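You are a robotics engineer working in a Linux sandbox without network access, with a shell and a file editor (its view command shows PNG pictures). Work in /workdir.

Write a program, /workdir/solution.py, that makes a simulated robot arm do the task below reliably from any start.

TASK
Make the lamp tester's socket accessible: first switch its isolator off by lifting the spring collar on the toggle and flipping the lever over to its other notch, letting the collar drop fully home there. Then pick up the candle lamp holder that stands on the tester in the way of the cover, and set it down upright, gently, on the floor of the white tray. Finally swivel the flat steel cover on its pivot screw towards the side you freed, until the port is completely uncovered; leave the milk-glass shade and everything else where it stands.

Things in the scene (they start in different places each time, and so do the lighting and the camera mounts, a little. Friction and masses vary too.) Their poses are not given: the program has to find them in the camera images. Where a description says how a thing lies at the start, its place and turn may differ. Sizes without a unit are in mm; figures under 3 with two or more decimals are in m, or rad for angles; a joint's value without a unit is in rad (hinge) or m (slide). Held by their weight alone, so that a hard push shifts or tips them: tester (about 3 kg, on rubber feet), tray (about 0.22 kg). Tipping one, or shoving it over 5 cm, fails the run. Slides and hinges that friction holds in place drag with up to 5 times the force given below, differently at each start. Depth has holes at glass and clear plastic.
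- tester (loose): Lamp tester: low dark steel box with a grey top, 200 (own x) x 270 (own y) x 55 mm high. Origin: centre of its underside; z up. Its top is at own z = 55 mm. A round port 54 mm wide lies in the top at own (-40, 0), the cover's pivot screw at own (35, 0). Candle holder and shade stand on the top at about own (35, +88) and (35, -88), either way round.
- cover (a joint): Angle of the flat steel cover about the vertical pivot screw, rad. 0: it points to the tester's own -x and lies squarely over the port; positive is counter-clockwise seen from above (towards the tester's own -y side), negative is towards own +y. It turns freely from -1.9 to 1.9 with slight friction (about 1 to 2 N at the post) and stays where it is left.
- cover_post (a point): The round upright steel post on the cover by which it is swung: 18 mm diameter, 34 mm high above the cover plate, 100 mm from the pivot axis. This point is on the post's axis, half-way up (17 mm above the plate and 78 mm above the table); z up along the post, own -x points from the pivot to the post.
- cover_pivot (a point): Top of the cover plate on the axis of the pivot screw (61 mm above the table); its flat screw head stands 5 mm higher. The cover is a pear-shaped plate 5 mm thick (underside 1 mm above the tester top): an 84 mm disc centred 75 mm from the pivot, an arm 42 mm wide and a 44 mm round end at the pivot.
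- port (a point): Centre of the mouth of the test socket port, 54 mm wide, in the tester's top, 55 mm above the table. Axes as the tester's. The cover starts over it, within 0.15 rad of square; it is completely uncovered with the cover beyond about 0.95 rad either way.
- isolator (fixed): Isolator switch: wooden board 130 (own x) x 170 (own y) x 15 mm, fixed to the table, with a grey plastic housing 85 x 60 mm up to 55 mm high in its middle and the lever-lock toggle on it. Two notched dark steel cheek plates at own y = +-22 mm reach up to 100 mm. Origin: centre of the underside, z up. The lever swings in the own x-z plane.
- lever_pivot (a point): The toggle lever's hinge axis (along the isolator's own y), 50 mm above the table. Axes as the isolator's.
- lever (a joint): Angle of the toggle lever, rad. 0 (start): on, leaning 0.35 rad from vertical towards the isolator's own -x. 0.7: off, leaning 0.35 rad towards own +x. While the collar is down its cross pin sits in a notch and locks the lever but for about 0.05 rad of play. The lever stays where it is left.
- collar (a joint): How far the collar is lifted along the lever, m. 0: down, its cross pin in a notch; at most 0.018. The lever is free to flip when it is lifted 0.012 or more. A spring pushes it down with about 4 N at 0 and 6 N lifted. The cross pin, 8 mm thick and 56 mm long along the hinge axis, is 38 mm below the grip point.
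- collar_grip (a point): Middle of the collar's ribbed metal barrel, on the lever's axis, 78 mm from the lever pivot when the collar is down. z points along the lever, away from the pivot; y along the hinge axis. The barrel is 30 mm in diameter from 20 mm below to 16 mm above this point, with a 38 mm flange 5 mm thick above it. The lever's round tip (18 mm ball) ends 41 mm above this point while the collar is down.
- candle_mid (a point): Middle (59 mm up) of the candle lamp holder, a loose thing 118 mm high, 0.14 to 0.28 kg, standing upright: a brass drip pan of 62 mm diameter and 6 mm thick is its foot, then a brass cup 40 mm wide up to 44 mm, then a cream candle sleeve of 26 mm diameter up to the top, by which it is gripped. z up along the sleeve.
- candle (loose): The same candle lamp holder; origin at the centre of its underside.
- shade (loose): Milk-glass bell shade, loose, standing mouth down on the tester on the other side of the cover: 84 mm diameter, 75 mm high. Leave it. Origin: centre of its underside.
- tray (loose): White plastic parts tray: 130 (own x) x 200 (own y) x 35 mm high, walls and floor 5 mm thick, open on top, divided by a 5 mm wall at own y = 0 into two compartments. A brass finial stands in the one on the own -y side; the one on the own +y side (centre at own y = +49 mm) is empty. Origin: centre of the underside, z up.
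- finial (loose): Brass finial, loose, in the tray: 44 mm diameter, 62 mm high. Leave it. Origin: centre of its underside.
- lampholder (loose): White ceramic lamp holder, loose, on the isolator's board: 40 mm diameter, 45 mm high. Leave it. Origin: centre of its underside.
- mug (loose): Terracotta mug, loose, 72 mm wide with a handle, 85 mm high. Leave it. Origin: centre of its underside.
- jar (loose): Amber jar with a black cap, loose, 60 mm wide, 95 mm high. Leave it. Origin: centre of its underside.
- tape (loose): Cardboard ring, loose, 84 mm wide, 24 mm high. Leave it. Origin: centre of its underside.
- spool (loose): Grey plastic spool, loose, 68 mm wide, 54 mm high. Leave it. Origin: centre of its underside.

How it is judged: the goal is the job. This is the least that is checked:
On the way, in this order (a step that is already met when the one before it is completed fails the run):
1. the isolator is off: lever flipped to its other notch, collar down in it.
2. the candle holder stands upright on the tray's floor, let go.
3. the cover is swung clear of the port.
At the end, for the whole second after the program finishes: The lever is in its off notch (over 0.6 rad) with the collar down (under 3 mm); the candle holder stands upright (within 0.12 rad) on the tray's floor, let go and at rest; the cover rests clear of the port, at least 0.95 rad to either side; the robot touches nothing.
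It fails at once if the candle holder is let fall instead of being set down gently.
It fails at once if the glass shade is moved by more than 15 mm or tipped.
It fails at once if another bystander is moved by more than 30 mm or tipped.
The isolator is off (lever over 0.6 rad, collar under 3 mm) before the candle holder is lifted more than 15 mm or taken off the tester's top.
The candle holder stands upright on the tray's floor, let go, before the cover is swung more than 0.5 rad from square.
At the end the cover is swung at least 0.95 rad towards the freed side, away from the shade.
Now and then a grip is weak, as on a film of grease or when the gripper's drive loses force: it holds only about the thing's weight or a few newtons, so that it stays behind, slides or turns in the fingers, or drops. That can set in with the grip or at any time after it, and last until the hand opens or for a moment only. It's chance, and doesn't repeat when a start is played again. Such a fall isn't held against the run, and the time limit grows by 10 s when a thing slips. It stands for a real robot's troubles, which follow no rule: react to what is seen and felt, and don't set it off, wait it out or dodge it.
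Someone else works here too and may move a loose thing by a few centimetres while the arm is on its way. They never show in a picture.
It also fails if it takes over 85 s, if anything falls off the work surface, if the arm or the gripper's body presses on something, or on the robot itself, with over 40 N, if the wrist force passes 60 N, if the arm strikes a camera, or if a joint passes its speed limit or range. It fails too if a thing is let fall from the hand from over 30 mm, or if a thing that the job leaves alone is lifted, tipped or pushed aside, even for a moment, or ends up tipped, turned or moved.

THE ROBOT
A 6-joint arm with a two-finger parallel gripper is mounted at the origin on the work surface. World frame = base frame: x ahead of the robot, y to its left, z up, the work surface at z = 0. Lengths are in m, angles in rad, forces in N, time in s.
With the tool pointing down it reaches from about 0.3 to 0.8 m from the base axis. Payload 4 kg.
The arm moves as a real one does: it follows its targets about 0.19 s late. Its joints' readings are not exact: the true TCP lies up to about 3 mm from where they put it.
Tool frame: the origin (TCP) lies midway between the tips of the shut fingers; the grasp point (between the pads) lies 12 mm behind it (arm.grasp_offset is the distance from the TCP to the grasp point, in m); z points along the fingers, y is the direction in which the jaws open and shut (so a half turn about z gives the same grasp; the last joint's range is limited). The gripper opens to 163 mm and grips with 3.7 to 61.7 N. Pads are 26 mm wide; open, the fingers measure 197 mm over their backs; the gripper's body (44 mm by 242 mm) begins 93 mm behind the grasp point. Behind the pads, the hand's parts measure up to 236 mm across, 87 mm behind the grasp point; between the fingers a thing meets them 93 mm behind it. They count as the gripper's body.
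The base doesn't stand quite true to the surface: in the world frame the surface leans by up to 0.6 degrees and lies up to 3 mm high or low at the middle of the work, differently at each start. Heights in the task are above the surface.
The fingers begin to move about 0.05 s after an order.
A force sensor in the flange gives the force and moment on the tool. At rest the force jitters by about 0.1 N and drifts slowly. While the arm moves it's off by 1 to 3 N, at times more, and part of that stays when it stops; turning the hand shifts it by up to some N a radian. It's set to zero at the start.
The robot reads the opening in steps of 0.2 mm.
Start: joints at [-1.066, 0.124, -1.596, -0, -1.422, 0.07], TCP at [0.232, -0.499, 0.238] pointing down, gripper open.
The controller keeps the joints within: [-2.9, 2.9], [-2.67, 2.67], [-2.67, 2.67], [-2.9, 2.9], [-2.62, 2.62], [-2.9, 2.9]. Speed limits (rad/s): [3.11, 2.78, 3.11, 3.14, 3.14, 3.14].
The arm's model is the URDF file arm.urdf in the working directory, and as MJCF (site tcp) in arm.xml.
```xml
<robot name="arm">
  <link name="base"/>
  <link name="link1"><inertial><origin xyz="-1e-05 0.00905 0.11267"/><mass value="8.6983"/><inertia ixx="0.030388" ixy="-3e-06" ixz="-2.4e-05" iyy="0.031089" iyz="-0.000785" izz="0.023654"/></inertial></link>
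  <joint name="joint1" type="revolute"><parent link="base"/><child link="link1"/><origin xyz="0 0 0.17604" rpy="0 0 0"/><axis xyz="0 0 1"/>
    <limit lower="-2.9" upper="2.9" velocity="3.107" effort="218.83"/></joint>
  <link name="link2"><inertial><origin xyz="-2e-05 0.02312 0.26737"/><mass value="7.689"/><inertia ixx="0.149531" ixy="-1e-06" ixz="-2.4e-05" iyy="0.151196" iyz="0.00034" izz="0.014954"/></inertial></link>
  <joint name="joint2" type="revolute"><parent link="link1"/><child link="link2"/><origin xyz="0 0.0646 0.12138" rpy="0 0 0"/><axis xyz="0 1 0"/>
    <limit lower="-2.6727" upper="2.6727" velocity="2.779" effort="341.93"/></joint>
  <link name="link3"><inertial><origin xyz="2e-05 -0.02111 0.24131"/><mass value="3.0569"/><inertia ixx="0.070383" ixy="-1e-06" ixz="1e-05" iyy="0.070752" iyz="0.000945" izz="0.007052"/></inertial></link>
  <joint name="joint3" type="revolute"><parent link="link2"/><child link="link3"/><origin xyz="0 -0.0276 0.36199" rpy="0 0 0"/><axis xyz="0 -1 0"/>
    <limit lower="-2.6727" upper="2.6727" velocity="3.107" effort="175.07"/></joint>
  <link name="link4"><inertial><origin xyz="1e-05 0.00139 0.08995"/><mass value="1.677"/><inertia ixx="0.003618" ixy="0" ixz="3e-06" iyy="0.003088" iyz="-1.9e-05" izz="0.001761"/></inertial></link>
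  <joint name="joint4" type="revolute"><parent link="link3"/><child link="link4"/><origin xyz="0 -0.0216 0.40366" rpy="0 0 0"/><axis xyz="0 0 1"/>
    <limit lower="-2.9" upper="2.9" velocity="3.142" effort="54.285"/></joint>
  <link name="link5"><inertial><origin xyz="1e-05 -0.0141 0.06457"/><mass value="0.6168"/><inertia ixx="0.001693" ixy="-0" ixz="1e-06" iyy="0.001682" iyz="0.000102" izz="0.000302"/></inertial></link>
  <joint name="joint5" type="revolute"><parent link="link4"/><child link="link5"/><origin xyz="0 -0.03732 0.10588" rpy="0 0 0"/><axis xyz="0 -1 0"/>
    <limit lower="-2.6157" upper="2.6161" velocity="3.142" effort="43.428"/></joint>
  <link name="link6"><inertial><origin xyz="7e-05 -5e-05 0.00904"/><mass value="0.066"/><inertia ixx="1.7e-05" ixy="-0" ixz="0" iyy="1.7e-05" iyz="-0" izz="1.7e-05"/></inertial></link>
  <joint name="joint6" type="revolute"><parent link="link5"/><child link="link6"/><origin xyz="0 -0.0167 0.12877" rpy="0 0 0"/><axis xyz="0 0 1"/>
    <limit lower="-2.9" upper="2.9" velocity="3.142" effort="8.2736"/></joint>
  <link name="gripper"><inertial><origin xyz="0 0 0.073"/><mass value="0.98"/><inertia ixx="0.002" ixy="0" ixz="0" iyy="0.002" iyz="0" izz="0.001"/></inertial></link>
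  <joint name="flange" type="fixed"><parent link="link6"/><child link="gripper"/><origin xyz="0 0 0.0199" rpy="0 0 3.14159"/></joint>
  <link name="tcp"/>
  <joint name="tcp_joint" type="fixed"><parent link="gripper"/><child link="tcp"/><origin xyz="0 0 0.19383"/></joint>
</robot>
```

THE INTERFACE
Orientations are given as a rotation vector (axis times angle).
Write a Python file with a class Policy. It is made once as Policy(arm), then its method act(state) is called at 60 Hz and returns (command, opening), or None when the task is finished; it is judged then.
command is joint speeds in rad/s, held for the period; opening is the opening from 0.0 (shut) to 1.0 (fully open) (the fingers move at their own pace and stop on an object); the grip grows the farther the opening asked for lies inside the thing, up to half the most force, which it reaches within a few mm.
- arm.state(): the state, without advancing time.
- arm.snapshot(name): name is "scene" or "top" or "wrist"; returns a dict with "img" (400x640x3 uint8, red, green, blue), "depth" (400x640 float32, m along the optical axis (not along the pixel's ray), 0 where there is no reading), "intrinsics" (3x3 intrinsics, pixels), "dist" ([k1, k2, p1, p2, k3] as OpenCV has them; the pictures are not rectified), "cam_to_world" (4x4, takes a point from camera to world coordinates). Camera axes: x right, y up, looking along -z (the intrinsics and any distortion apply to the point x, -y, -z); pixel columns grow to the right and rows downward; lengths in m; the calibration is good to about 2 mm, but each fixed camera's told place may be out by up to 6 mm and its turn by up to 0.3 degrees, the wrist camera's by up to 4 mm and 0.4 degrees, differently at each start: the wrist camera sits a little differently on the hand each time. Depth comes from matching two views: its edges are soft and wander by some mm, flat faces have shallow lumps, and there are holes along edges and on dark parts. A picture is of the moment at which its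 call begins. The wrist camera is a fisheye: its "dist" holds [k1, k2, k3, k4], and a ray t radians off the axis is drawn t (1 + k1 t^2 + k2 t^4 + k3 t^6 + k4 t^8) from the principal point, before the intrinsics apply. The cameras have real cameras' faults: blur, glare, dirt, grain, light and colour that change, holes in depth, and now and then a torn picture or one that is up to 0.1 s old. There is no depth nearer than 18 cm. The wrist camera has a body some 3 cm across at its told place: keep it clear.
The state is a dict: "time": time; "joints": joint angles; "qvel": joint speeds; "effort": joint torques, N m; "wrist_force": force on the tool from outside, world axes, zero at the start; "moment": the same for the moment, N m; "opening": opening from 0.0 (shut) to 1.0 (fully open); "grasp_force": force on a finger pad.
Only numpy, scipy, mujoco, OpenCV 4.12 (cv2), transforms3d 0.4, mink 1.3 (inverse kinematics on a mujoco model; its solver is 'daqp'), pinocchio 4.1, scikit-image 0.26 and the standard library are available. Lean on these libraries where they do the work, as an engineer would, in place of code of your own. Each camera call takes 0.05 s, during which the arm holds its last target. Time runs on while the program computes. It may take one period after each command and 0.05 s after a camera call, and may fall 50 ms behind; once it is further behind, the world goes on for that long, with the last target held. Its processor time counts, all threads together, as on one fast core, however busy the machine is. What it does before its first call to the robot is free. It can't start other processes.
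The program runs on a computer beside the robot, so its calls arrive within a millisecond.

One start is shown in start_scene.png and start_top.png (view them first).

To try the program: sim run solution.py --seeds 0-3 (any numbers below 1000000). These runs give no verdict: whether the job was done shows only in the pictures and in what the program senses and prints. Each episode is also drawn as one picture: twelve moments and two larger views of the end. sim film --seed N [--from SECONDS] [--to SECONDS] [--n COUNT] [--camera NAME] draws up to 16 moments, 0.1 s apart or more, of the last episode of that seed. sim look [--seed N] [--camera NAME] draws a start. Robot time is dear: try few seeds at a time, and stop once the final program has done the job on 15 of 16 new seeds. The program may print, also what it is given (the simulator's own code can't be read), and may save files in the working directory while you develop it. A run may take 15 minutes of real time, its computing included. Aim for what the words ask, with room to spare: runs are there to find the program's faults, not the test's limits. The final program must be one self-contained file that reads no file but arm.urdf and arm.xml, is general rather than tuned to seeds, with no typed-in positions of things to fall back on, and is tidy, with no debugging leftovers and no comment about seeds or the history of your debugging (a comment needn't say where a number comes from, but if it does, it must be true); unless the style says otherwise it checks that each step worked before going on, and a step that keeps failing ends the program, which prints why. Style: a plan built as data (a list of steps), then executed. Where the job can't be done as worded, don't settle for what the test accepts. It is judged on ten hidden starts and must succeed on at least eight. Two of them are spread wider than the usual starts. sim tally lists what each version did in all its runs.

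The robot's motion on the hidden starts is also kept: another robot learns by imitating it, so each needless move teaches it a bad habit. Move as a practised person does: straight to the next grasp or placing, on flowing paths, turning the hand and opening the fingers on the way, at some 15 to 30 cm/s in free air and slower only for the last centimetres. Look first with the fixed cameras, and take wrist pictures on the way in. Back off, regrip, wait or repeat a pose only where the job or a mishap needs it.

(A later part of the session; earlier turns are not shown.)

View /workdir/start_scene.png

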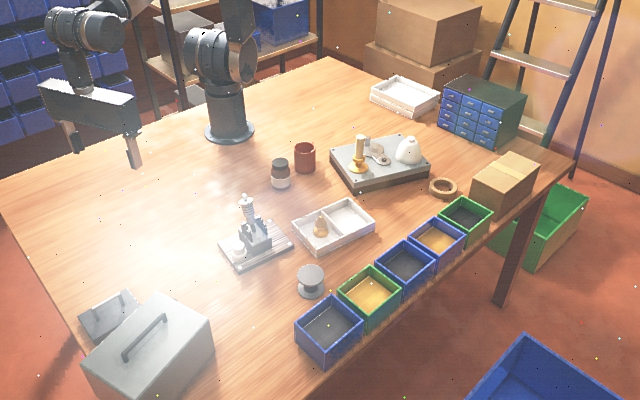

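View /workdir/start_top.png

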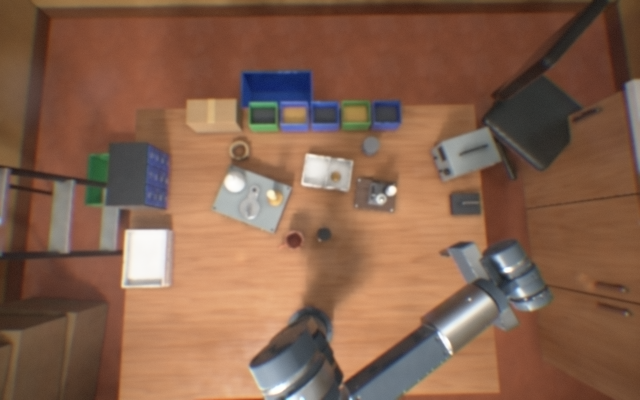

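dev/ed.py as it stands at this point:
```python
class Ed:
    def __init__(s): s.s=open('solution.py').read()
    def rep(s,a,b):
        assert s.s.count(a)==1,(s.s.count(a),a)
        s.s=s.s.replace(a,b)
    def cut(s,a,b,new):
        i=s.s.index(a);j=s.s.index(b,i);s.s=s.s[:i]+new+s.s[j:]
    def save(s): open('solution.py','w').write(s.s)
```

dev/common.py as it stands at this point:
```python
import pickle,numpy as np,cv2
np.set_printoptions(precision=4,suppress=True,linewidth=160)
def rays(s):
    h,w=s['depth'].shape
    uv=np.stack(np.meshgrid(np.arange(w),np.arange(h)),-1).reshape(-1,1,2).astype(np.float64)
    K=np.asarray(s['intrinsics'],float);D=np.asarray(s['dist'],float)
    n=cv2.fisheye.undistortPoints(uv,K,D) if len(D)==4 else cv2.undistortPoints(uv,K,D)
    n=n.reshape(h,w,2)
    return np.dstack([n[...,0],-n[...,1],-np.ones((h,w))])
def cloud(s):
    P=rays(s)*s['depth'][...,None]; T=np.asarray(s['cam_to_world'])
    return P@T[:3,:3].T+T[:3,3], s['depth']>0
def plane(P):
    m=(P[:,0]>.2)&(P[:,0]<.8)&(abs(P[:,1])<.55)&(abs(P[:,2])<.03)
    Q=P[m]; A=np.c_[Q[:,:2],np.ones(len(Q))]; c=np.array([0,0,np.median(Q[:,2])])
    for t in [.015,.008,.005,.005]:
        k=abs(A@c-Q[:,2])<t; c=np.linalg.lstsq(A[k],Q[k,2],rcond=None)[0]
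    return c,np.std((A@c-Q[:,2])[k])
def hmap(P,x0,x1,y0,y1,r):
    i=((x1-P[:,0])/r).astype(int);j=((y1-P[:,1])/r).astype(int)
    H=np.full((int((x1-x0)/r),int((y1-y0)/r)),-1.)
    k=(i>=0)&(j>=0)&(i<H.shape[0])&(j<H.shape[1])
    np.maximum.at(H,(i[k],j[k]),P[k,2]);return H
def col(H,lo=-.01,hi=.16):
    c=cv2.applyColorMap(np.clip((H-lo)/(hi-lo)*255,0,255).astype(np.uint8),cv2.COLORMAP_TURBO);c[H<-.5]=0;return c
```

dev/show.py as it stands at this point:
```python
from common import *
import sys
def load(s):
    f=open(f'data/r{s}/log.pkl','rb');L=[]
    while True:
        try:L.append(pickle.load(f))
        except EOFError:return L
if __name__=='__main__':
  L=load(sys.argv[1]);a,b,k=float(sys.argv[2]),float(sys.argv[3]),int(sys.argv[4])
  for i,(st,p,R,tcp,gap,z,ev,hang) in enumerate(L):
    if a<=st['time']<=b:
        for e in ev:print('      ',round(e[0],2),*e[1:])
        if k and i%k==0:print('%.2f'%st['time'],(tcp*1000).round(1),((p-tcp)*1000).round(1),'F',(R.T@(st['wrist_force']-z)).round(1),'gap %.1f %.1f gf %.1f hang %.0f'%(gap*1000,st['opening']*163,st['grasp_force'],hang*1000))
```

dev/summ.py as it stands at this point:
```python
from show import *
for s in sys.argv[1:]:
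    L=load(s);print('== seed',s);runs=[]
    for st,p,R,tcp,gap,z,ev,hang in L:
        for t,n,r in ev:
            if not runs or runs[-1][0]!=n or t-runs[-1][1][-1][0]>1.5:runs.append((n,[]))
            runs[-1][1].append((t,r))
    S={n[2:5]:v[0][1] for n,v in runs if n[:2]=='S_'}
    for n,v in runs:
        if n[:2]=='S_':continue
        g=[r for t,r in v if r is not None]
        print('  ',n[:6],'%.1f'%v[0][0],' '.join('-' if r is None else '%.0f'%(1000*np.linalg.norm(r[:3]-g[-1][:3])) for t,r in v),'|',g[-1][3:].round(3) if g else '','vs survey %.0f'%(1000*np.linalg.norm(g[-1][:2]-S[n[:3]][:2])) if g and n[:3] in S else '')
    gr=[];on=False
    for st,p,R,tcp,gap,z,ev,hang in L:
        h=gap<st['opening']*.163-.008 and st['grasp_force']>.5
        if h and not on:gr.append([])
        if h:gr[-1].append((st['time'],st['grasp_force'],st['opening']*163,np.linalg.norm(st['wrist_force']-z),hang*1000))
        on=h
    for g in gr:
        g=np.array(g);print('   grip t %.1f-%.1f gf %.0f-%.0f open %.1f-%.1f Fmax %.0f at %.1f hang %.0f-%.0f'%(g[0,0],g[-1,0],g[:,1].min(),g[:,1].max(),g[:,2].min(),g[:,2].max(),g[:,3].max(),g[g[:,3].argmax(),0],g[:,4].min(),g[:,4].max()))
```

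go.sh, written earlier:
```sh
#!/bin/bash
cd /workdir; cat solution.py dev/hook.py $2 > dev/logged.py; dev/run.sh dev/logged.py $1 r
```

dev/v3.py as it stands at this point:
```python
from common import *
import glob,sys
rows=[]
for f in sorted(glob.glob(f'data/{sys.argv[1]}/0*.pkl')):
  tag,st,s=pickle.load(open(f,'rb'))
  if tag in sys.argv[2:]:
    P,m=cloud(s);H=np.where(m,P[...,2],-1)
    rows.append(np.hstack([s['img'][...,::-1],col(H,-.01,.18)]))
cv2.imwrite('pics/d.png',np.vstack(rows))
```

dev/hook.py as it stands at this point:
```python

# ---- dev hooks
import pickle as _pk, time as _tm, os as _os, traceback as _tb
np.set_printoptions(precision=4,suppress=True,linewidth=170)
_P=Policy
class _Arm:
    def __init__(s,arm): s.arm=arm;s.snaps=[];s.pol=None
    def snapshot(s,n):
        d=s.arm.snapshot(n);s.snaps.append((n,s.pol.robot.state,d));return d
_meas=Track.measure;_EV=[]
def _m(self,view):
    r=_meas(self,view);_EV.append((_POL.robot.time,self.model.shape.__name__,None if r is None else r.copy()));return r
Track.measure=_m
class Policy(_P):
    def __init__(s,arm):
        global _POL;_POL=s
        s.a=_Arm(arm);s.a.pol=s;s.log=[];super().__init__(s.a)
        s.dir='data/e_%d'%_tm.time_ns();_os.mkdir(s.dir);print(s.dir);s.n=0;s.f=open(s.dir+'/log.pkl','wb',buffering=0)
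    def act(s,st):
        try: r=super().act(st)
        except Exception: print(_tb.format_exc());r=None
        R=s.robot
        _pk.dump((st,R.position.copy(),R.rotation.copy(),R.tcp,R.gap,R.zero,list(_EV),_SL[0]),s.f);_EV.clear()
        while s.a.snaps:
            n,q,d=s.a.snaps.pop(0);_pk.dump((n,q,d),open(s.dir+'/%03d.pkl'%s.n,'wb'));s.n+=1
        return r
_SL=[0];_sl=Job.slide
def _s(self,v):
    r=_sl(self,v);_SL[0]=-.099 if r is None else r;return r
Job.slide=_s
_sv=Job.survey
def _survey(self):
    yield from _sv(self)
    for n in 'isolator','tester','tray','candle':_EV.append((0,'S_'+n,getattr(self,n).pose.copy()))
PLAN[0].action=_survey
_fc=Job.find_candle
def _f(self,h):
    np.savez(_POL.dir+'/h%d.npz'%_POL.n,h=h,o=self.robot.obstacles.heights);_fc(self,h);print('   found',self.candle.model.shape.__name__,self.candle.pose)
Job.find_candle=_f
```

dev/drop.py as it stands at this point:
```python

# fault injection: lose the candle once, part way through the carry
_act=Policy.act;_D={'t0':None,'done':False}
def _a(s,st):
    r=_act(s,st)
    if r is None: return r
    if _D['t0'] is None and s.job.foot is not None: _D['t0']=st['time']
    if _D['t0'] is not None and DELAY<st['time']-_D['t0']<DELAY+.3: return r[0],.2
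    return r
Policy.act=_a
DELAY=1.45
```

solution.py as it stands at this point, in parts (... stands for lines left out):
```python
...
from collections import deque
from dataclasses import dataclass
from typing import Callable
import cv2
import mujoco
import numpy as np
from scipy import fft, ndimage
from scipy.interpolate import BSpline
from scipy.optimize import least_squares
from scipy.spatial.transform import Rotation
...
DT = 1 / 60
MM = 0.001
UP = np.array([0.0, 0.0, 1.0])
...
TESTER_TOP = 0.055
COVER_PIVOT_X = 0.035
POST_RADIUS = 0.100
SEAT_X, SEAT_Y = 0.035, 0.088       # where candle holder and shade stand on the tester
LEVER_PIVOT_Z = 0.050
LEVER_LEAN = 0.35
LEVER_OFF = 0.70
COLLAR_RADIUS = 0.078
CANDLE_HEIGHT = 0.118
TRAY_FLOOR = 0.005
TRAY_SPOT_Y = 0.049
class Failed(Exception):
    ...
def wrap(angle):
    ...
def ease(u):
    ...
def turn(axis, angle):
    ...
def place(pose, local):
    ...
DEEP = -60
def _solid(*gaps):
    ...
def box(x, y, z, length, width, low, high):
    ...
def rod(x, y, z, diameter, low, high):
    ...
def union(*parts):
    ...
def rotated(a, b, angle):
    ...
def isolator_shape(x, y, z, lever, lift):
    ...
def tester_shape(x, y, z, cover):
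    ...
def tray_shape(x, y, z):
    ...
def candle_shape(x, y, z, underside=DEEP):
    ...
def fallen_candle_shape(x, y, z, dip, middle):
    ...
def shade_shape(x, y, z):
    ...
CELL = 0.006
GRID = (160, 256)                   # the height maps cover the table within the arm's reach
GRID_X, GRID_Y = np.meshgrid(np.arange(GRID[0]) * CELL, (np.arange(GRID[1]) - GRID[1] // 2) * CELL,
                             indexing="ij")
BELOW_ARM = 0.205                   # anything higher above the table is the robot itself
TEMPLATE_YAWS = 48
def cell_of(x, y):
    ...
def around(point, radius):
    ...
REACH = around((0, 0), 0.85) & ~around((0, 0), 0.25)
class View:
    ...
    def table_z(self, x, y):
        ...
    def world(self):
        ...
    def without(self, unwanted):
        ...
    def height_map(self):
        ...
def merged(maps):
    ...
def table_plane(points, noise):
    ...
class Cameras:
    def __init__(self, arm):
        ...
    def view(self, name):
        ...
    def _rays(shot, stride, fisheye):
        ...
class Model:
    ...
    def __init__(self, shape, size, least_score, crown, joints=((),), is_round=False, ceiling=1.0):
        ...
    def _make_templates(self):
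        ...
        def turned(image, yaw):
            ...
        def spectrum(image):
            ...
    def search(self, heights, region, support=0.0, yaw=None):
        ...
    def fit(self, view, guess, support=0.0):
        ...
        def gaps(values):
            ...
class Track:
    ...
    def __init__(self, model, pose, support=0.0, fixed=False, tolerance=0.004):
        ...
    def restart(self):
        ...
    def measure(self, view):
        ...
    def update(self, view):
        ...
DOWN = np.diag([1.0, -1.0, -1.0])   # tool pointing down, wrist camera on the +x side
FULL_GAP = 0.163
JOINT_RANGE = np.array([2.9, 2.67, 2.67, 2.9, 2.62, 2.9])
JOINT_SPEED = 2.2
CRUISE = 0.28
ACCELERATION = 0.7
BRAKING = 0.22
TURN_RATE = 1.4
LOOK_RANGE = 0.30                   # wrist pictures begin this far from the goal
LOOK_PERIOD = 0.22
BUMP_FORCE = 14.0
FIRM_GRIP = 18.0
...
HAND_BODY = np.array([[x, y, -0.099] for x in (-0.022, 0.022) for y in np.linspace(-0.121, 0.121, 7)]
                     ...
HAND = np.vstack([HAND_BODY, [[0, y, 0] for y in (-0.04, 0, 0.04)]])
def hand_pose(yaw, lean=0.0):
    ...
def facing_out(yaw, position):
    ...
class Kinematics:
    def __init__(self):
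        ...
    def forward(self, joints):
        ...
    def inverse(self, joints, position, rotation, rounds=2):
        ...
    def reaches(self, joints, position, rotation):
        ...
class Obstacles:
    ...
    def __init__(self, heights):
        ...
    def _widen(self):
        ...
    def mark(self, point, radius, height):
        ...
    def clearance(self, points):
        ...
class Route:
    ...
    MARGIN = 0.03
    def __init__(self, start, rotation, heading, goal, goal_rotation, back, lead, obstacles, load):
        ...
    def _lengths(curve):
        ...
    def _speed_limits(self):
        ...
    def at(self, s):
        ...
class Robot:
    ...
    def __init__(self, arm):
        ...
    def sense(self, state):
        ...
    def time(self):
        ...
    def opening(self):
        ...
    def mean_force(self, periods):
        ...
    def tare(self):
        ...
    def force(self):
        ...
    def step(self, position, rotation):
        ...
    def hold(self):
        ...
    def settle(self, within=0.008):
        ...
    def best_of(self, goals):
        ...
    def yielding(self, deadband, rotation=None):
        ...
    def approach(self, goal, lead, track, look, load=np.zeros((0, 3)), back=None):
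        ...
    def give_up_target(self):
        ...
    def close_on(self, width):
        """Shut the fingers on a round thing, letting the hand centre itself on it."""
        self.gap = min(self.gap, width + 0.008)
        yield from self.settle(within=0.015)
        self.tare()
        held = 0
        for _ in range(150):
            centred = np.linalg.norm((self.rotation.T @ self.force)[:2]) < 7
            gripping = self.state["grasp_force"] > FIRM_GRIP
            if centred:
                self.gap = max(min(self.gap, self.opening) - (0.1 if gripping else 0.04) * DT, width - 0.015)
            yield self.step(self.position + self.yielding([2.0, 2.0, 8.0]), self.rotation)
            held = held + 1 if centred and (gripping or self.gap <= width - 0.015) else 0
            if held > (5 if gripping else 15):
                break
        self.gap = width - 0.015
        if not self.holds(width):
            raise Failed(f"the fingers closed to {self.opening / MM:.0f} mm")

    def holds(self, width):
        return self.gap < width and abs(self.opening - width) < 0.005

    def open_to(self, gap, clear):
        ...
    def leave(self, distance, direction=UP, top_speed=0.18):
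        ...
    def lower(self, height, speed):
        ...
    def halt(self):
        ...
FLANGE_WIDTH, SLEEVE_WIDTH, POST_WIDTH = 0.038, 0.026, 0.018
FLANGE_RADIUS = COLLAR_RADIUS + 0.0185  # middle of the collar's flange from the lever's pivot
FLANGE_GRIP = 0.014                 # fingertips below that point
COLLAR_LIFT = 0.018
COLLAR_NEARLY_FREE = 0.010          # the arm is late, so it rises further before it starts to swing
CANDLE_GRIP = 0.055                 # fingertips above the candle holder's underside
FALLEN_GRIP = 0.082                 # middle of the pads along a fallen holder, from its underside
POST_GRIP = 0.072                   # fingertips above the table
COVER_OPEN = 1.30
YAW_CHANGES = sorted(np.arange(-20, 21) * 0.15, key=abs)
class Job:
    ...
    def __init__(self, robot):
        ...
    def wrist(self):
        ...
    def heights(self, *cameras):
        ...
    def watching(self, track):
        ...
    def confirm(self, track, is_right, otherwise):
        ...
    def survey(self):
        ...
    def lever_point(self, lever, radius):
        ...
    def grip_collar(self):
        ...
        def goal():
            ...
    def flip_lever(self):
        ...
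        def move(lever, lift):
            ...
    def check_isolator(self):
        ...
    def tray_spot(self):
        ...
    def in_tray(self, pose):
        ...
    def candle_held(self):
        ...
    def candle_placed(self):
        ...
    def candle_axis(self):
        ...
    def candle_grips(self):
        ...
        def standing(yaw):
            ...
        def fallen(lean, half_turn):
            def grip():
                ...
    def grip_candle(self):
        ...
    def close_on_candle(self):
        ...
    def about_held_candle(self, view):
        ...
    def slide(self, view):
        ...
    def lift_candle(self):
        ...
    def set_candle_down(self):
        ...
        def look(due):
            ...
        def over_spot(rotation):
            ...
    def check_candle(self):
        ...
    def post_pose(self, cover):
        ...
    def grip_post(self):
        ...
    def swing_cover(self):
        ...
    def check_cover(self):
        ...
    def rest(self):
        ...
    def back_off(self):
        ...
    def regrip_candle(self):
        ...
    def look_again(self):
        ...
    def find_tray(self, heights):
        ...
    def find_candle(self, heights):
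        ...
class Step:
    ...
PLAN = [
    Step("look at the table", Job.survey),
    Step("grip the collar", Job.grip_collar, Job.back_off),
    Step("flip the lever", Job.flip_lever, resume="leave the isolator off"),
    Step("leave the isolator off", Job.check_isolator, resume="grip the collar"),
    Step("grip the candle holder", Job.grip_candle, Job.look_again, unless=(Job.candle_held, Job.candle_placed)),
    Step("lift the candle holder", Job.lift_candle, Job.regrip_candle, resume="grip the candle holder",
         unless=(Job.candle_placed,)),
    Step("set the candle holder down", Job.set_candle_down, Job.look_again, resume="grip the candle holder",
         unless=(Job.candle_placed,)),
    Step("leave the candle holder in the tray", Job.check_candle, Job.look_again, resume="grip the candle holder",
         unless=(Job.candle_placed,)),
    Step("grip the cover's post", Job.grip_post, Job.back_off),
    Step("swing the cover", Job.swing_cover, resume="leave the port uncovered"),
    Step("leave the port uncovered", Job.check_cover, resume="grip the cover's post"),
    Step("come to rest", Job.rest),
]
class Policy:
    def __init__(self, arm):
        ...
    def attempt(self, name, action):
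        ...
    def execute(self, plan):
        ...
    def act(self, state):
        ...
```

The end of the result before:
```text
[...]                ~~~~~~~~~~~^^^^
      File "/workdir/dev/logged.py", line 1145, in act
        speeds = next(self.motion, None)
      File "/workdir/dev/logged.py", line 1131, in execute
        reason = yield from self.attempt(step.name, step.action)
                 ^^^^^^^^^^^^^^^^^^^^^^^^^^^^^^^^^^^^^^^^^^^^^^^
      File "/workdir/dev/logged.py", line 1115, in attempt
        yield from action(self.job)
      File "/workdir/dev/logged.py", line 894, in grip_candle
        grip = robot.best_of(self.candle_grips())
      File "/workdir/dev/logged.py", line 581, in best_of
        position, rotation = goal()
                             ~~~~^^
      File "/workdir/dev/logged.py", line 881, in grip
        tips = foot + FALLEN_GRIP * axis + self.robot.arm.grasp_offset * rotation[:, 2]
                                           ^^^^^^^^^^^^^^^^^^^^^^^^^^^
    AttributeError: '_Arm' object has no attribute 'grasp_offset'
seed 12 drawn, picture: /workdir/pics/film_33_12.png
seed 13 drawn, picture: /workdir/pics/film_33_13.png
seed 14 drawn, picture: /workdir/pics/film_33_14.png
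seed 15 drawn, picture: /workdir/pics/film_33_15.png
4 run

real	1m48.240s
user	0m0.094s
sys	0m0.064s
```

```bash
cd /workdir; cat > dev/e3.py <<'E'
from ed import *
e=Ed()
e.rep('''        self.gap = width - 0.015
        if not self.holds(width):
            raise''','''        self.gap = width - 0.015
        if abs(self.opening - width) > 0.007:
            self.gap = max(self.opening, width) + 0.02
            raise''')
e.rep("return self.gap < width and abs(self.opening - width) < 0.005","return self.gap < width and self.opening > width - 0.008")
e.save()
E
python dev/e3.py; sed -i 's/s.arm=arm;s.snaps=\[\]/s.arm=arm;s.grasp_offset=0.0115;s.snaps=[]/' dev/hook.py; wc solution.py; grep -n "def \|^class" solution.py | awk '{print $2,$3}' | sort | uniq -d
cat > dev/ends.py <<'E'
import cv2,glob,sys,numpy as np,re
o=[]
for s in sys.argv[1:]:
    f=max(glob.glob(f'pics/film_*_{s}.png'),key=lambda f:int(f.split('_')[1]));im=cv2.imread(f)[675:]
    t=cv2.resize(im[110:340,720:1100],(744,450),interpolation=cv2.INTER_CUBIC);im=np.hstack([cv2.resize(im[:,:600],(300,450//2)).repeat(1,0),np.zeros((225,0,3),np.uint8)])
    im=np.hstack([np.vstack([im,cv2.resize(cv2.imread(f)[450:675,900:],(300,225))]),t]);cv2.putText(im,s,(310,25),0,.9,(0,255,0),2);o.append(im)
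if len(o)%2:o.append(o[0]*0)
cv2.imwrite('pics/d.png',np.vstack([np.hstack(o[i:i+2]) for i in range(0,len(o),2)]))
E
python dev/ends.py 12 13 14 15
```

View /workdir/pics/d.png

```text
 1147  5950 51533 solution.py
def __init__(self,
```

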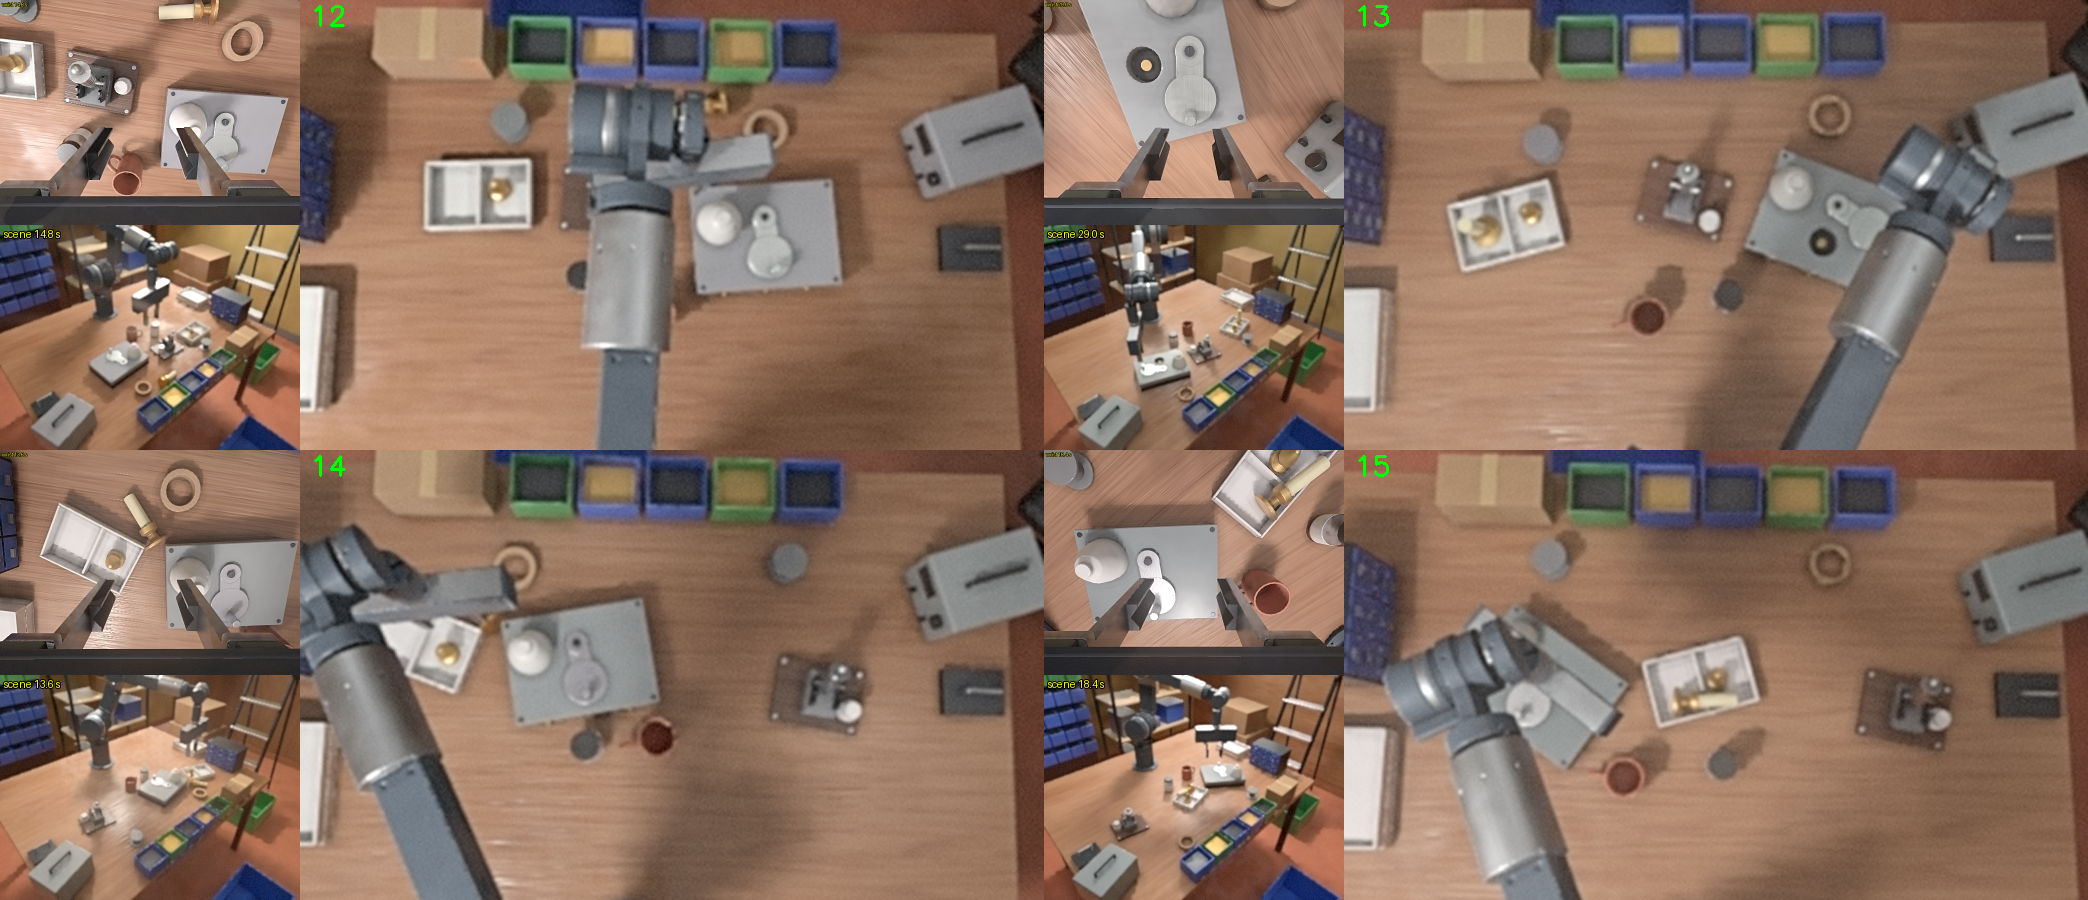

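```bash
cd /workdir; sed -i 's/<DELAY+.3: return r\[0\],.2/<DELAY+.2: return r[0],.19/' dev/drop.py; time dev/go.sh 12,14,15 dev/drop.py
```

```text
seed 12: ran (42.46 s, 0.24 s of it while the program computed)
  peaks (forces smoothed over 0.04 s; joint_speed as a share of its limit): {'wrist_N': 23.63, 'joint_speed': 0.63}
  printed:
      0.0 s  done: look at the table
      4.5 s  done: grip the collar
      6.7 s  done: flip the lever
      7.4 s  done: leave the isolator off
     10.7 s  done: grip the candle holder
     11.1 s  done: lift the candle holder
     12.5 s  could not set the candle holder down: it slipped out of the fingers
       found fallen_candle_shape [ 0.756  -0.048   0.      1.5708  0.16    0.022 ]
     13.2 s  done: recover
     13.2 s  could not grip the candle holder: the hand cannot get there
       found fallen_candle_shape [ 0.774  -0.042   0.      1.7017  0.16    0.022 ]
     13.4 s  done: recover
     16.8 s  done: grip the candle holder
     17.2 s  done: lift the candle holder
     21.4 s  done: set the candle holder down
     22.5 s  could not leave the candle holder in the tray: it is not seen standing in the tray
       found fallen_candle_shape [0.348  0.072  0.     2.4871 0.16   0.022 ]
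     22.7 s  done: recover
     27.9 s  could not grip the candle holder: the fingers closed to 11 mm
       found candle_shape [0.462 0.096 0.    0.   ]
     29.8 s  done: recover
     34.1 s  could not grip the candle holder: the wrist camera cannot make it out
       found candle_shape [0.606 0.348 0.005 0.   ]
     35.1 s  done: recover
     38.4 s  done: grip the cover's post
     40.1 s  done: swing the cover
     40.7 s  done: leave the port uncovered
     41.2 s  done: come to rest
seed 14: ran (35.15 s, 0.33 s of it while the program computed)
  peaks (forces smoothed over 0.04 s; joint_speed as a share of its limit): {'wrist_N': 61.5, 'joint_speed': 0.61}
  printed:
      0.0 s  done: look at the table
      3.4 s  done: grip the collar
      5.5 s  done: flip the lever
      6.2 s  done: leave the isolator off
      9.5 s  done: grip the candle holder
      9.9 s  done: lift the candle holder
     11.3 s  could not set the candle holder down: it slipped out of the fingers
       found fallen_candle_shape [0.654  0.294  0.     0.6545 0.16   0.022 ]
     12.0 s  done: recover
     14.7 s  done: grip the candle holder
     15.0 s  done: lift the candle holder
     19.7 s  done: set the candle holder down
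     20.8 s  could not leave the candle holder in the tray: it is not seen standing in the tray
       found fallen_candle_shape [0.288  0.36   0.     1.5708 0.16   0.022 ]
     20.8 s  done: recover
     25.1 s  could not grip the candle holder: the wrist camera cannot make it out
       found fallen_candle_shape [ 0.846  -0.012   0.      3.0107  0.16    0.022 ]
     26.4 s  done: recover
     31.2 s  could not grip the candle holder: the wrist camera cannot make it out
       found fallen_candle_shape [0.612  0.576  0.     2.2253 0.16   0.022 ]
     32.6 s  done: recover
     32.6 s  could not grip the candle holder: the hand cannot get there
       found fallen_candle_shape [0.594  0.468  0.005  1.9635 0.16   0.022 ]
     32.8 s  done: recover
     35.0 s  could not grip the candle holder: the hand bumped into something
    Giving up: could not grip the candle holder in 4 tries (the hand bumped into something).
seed 15: stopped at 12.59 s: the force at the wrist passed 60 N (12.59 s, 0.18 s of it while the program computed)
  peaks (forces smoothed over 0.04 s; joint_speed as a share of its limit): {'wrist_N': 62.83, 'joint_speed': 0.26}
  printed:
      0.0 s  done: look at the table
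      3.7 s  done: grip the collar
      5.8 s  done: flip the lever
      6.5 s  done: leave the isolator off
     10.8 s  done: grip the candle holder
     11.2 s  done: lift the candle holder
     12.6 s  could not set the candle holder down: the hand bumped into something
seed 12 drawn, picture: /workdir/pics/film_36_12.png
seed 14 drawn, picture: /workdir/pics/film_36_14.png
seed 15 drawn, picture: /workdir/pics/film_36_15.png
3 run

real	1m47.001s
user	0m0.100s
sys	0m0.042s
```

```bash
cd /workdir; cat > dev/t2.py <<'E'
import sys,glob;sys.path.insert(0,'.')
from solution import *
from common import col
np.set_printoptions(precision=3,suppress=True)
ims=[]
for f in sorted(glob.glob('data/r1[2-4]/h*.npz'),key=lambda f:(f[:8],int(f[10:-4]))):
    d=np.load(f);h=d['h'];o=Obstacles(d['o']);new=h>o.wide+.012
    im=col(np.nan_to_num(h,nan=-1));im[new]=im[new]//2+127;im=cv2.resize(im[::-1,::-1][:125,20:-30],None,fx=3,fy=3,interpolation=0);cv2.putText(im,f[5:],(5,370),0,.6,(255,255,255),2);ims.append(im)
while len(ims)%3:ims.append(ims[0]*0)
cv2.imwrite('pics/d.png',np.vstack([np.hstack(ims[i:i+3]) for i in range(0,len(ims),3)]))
E
python dev/t2.py; python dev/show.py 12 13.4 22.6 15; python dev/show.py 14 12 21 0;python dev/summ.py 14; sim film --seed 14 --from 12 --to 22 --n 12
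```

View /workdir/pics/d.png

```text
13.79 [577.7  -4.9 255.9] [ 14.6   0.4 -11.9] F [-1.6  0.4 -1. ] gap 66.0 66.1 gf 0.0 hang -2
       13.96 fallen_candle_shape None
14.09 [610.1  -3.5 231.7] [ 26.3   0.  -19.9] F [ 0.5 -0.3 -1.2] gap 66.0 66.1 gf 0.0 hang -2
       14.19 fallen_candle_shape [ 0.7919 -0.0411  0.0058  1.7939  0.1819  0.0215]
14.39 [647.7  -2.6 202.6] [ 26.1   0.1 -13.5] F [-1.1  1.5 -0.5] gap 66.0 66.1 gf 0.0 hang -2
       14.43 fallen_candle_shape [ 0.7941 -0.046   0.006   1.8036  0.1513  0.0207]
       14.66 fallen_candle_shape [ 0.7935 -0.0461  0.0062  1.8015  0.1323  0.0206]
14.74 [690.5  -2.1 180.3] [ 21.5  -1.2 -11.7] F [-1.3 -0.2 -1.1] gap 66.0 66.1 gf 0.0 hang -2
       14.89 fallen_candle_shape [ 0.7931 -0.0468  0.0062  1.8132  0.1451  0.0211]
15.04 [727.5  -2.8 159.2] [ 25.9  -1.5 -16.3] F [-1.   2.2 -0.1] gap 66.0 66.1 gf 0.0 hang -2
       15.12 fallen_candle_shape [ 0.7931 -0.0477  0.0062  1.8112  0.1462  0.0212]
15.34 [769.   -4.  129.5] [ 17.2  -5.8 -33. ] F [-2.3  2.1 -0.8] gap 66.0 66.1 gf 0.0 hang -2
       15.36 fallen_candle_shape [ 0.7921 -0.0474  0.0061  1.7909  0.1478  0.021 ]
       15.59 fallen_candle_shape [ 0.7919 -0.0471  0.006   1.788   0.1407  0.021 ]
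15.69 [788.3 -10.5  78.1] [ -1.   -8.5 -24.9] F [-1.6  1.6 -0.9] gap 66.0 66.1 gf 0.0 hang -2
15.94 [788.8 -19.9  48.4] [ -1.1  -5.1 -23.7] F [-0.8  1.4 -1.4] gap 66.0 66.1 gf 0.0 hang -2
16.19 [788.1 -25.6  21.9] [-0.1 -1.6 -8.1] F [-1.3  1.8 -1.5] gap 66.0 66.1 gf 0.3 hang -2
16.44 [788.8 -27.   15.7] [-0.9 -0.3 -2. ] F [-0.  -0.   0.2] gap 30.0 38.9 gf 0.0 hang -2
16.69 [789.  -27.1  15.5] [-1.1 -0.2 -1.8] F [ 0.3  0.4 -2.9] gap 18.0 25.5 gf 30.5 hang -2
16.94 [789.  -27.1  15.5] [-1.1 -0.2 10.7] F [-0.6  0.3 -4.7] gap 11.0 25.5 gf 30.5 hang -2
17.19 [785.4 -28.1  28.6] [ 2.5  1.  25.2] F [-1.  -0.4  3.9] gap 11.0 25.5 gf 30.6 hang -99
17.49 [787.  -25.4  65. ] [-8.1 18.1 35.2] F [0.2 1.  4.3] gap 11.0 25.5 gf 30.6 hang -99
       17.74 tray_shape None
17.74 [775.5   4.3 110. ] [-23.3  47.5  15. ] F [2.1 1.4 3.2] gap 11.0 25.5 gf 30.6 hang -99
18.04 [748.1  69.2 133.4] [-23.6  43.8   9.6] F [0.4 0.3 2.5] gap 11.0 25.5 gf 30.6 hang -99
       18.14 tray_shape [0.6042 0.292  0.0021 0.0222]
18.34 [717.6 132.1 154. ] [-19.1  34.1   6.4] F [1.3 0.2 2.4] gap 11.0 25.5 gf 30.6 hang -99
       18.38 tray_shape [0.5993 0.2914 0.0015 0.0252]
       18.61 tray_shape [0.598  0.2909 0.0008 0.0197]
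18.69 [688.  192.  173.9] [-16.9  24.8   3.7] F [-0.4 -0.1  1.8] gap 11.0 25.5 gf 30.6 hang -99
       18.84 tray_shape [0.5963 0.2909 0.0003 0.022 ]
18.99 [660.3 240.3 188.6] [-19.7  33.7   6.6] F [3.4 1.3 2.3] gap 11.0 25.5 gf 30.6 hang -99
       19.07 tray_shape [ 0.5948  0.2913 -0.001   0.0251]
19.29 [635.3 290.1 205.7] [-22.9  37.7  -6.8] F [ 2.2 -0.8  2.1] gap 11.0 25.5 gf 30.6 hang -99
       19.31 tray_shape None
       19.54 tray_shape None
19.64 [611.  338.1 190.2] [ -8.2   7.5 -35.9] F [ 0.9 -0.1  1.7] gap 11.0 25.5 gf 30.6 hang -99
       19.77 tray_shape None
19.94 [604.6 343.4 141.5] [ -2.3   2.7 -24.9] F [2.2 0.9 1.4] gap 11.0 25.5 gf 30.8 hang -99
       20.01 tray_shape None
20.24 [605.2 343.8 112.8] [ -2.8   2.2 -17.9] F [ 0.8 -0.7  2.5] gap 11.0 25.5 gf 30.8 hang -99
20.49 [603.5 345.5  94.7] [-1.2  0.5 -4.6] F [ 0.5 -0.8  0.8] gap 11.0 25.5 gf 30.8 hang -99
20.74 [603.3 346.1  91.7] [-1.  -0.1 -4. ] F [0.3 0.1 0.2] gap 11.0 25.5 gf 30.8 hang -99
20.99 [603.  346.2  88.2] [-0.7 -0.1 -3. ] F [0.3 0.1 0.1] gap 11.0 25.5 gf 30.8 hang -99
21.24 [602.9 346.3  85.4] [-0.6 -0.2 -2.8] F [ 0.5 -0.2 -0.2] gap 11.0 25.5 gf 30.8 hang -99
21.49 [603.3 346.3  84.2] [-1.  -0.3  0.8] F [-1.4  0.3 -0.4] gap 56.0 27.7 gf 0.0 hang -99
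21.74 [604.6 346.   87.7] [-2.3  0.  15. ] F [-0.2  0.1 -0.7] gap 56.0 55.5 gf 0.0 hang -99
21.99 [604.  345.4 114.5] [-1.7  0.6 32.9] F [-1.9  1.2  0.5] gap 56.0 56.0 gf 0.0 hang -99
       22.07 candle_shape None
22.29 [604.7 345.8 164.8] [-2.4  0.2 14.8] F [-0.3 -0.1  0. ] gap 56.0 56.0 gf 0.0 hang -99
       22.41 candle_shape None
       22.48 candle_shape None
       12.22 fallen_candle_shape [ 0.6548  0.297  -0.0008  0.5862  0.1388  0.021 ]
       12.46 fallen_candle_shape [ 0.6543  0.2968 -0.0009  0.5835  0.14    0.021 ]
       12.69 fallen_candle_shape [ 0.6542  0.2967 -0.0009  0.5752  0.1428  0.0211]
       12.93 fallen_candle_shape [ 0.6549  0.297  -0.0009  0.5887  0.1413  0.021 ]
       13.16 fallen_candle_shape [ 0.6531  0.2975 -0.0008  0.5416  0.159   0.0214]
       13.39 fallen_candle_shape [ 0.6534  0.2967 -0.0007  0.5689  0.1471  0.0214]
       15.28 tray_shape [ 0.5752  0.4057 -0.0015 -0.3568]
       15.51 tray_shape [ 0.575   0.4056 -0.0016 -0.358 ]
       15.74 tray_shape [ 0.5747  0.4059 -0.0015 -0.362 ]
       15.97 tray_shape [ 0.5745  0.4058 -0.0014 -0.3639]
       16.21 tray_shape [ 0.5752  0.4064 -0.0015 -0.3509]
       16.44 tray_shape [ 0.5752  0.4071 -0.0016 -0.3461]
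       16.68 tray_shape None
       16.91 tray_shape None
       17.14 tray_shape None
       17.38 tray_shape None
       17.61 tray_shape None
       17.84 tray_shape None
       18.07 tray_shape None
       18.31 tray_shape None
       20.31 candle_shape None
       20.64 candle_shape None
       20.71 candle_shape None
== seed 14
   isolat 0.5 3 2 3 2 1 1 0 0 0 | [-0.17  -0.009  0.   ] vs survey 7
   isolat 6.2 0 | [-0.177  0.694  0.   ] vs survey 7
   candle 6.9 2 1 1 1 1 0 0 | [0.] vs survey 7
   tray_s 10.5 3 1 0 | [-0.359] vs survey 10
   fallen 12.2 1 1 1 1 1 0 | [0.569 0.147 0.021] 
   tray_s 15.3 1 2 1 1 1 0 - - - - - - - - | [-0.346] vs survey 9
   candle 20.3 - - - |  
   fallen 21.6 - - - - - - - - - - - - - - - - |  
   fallen 28.5 - - - - - 86 - - - 0 - - | [1.805 0.645 0.028] 
   fallen 33.9 - - 19 33 0 | [1.479 0.278 0.016] 
   grip t 3.3-5.5 gf 31-31 open 37.1-37.1 Fmax 13 at 3.8 hang 0-0
   grip t 9.4-11.0 gf 31-31 open 25.3-25.3 Fmax 6 at 9.7 hang -2-0
   grip t 14.6-19.6 gf 31-31 open 25.5-25.5 Fmax 6 at 15.0 hang -99-57
picture: /workdir/pics/part_0_14.png
```

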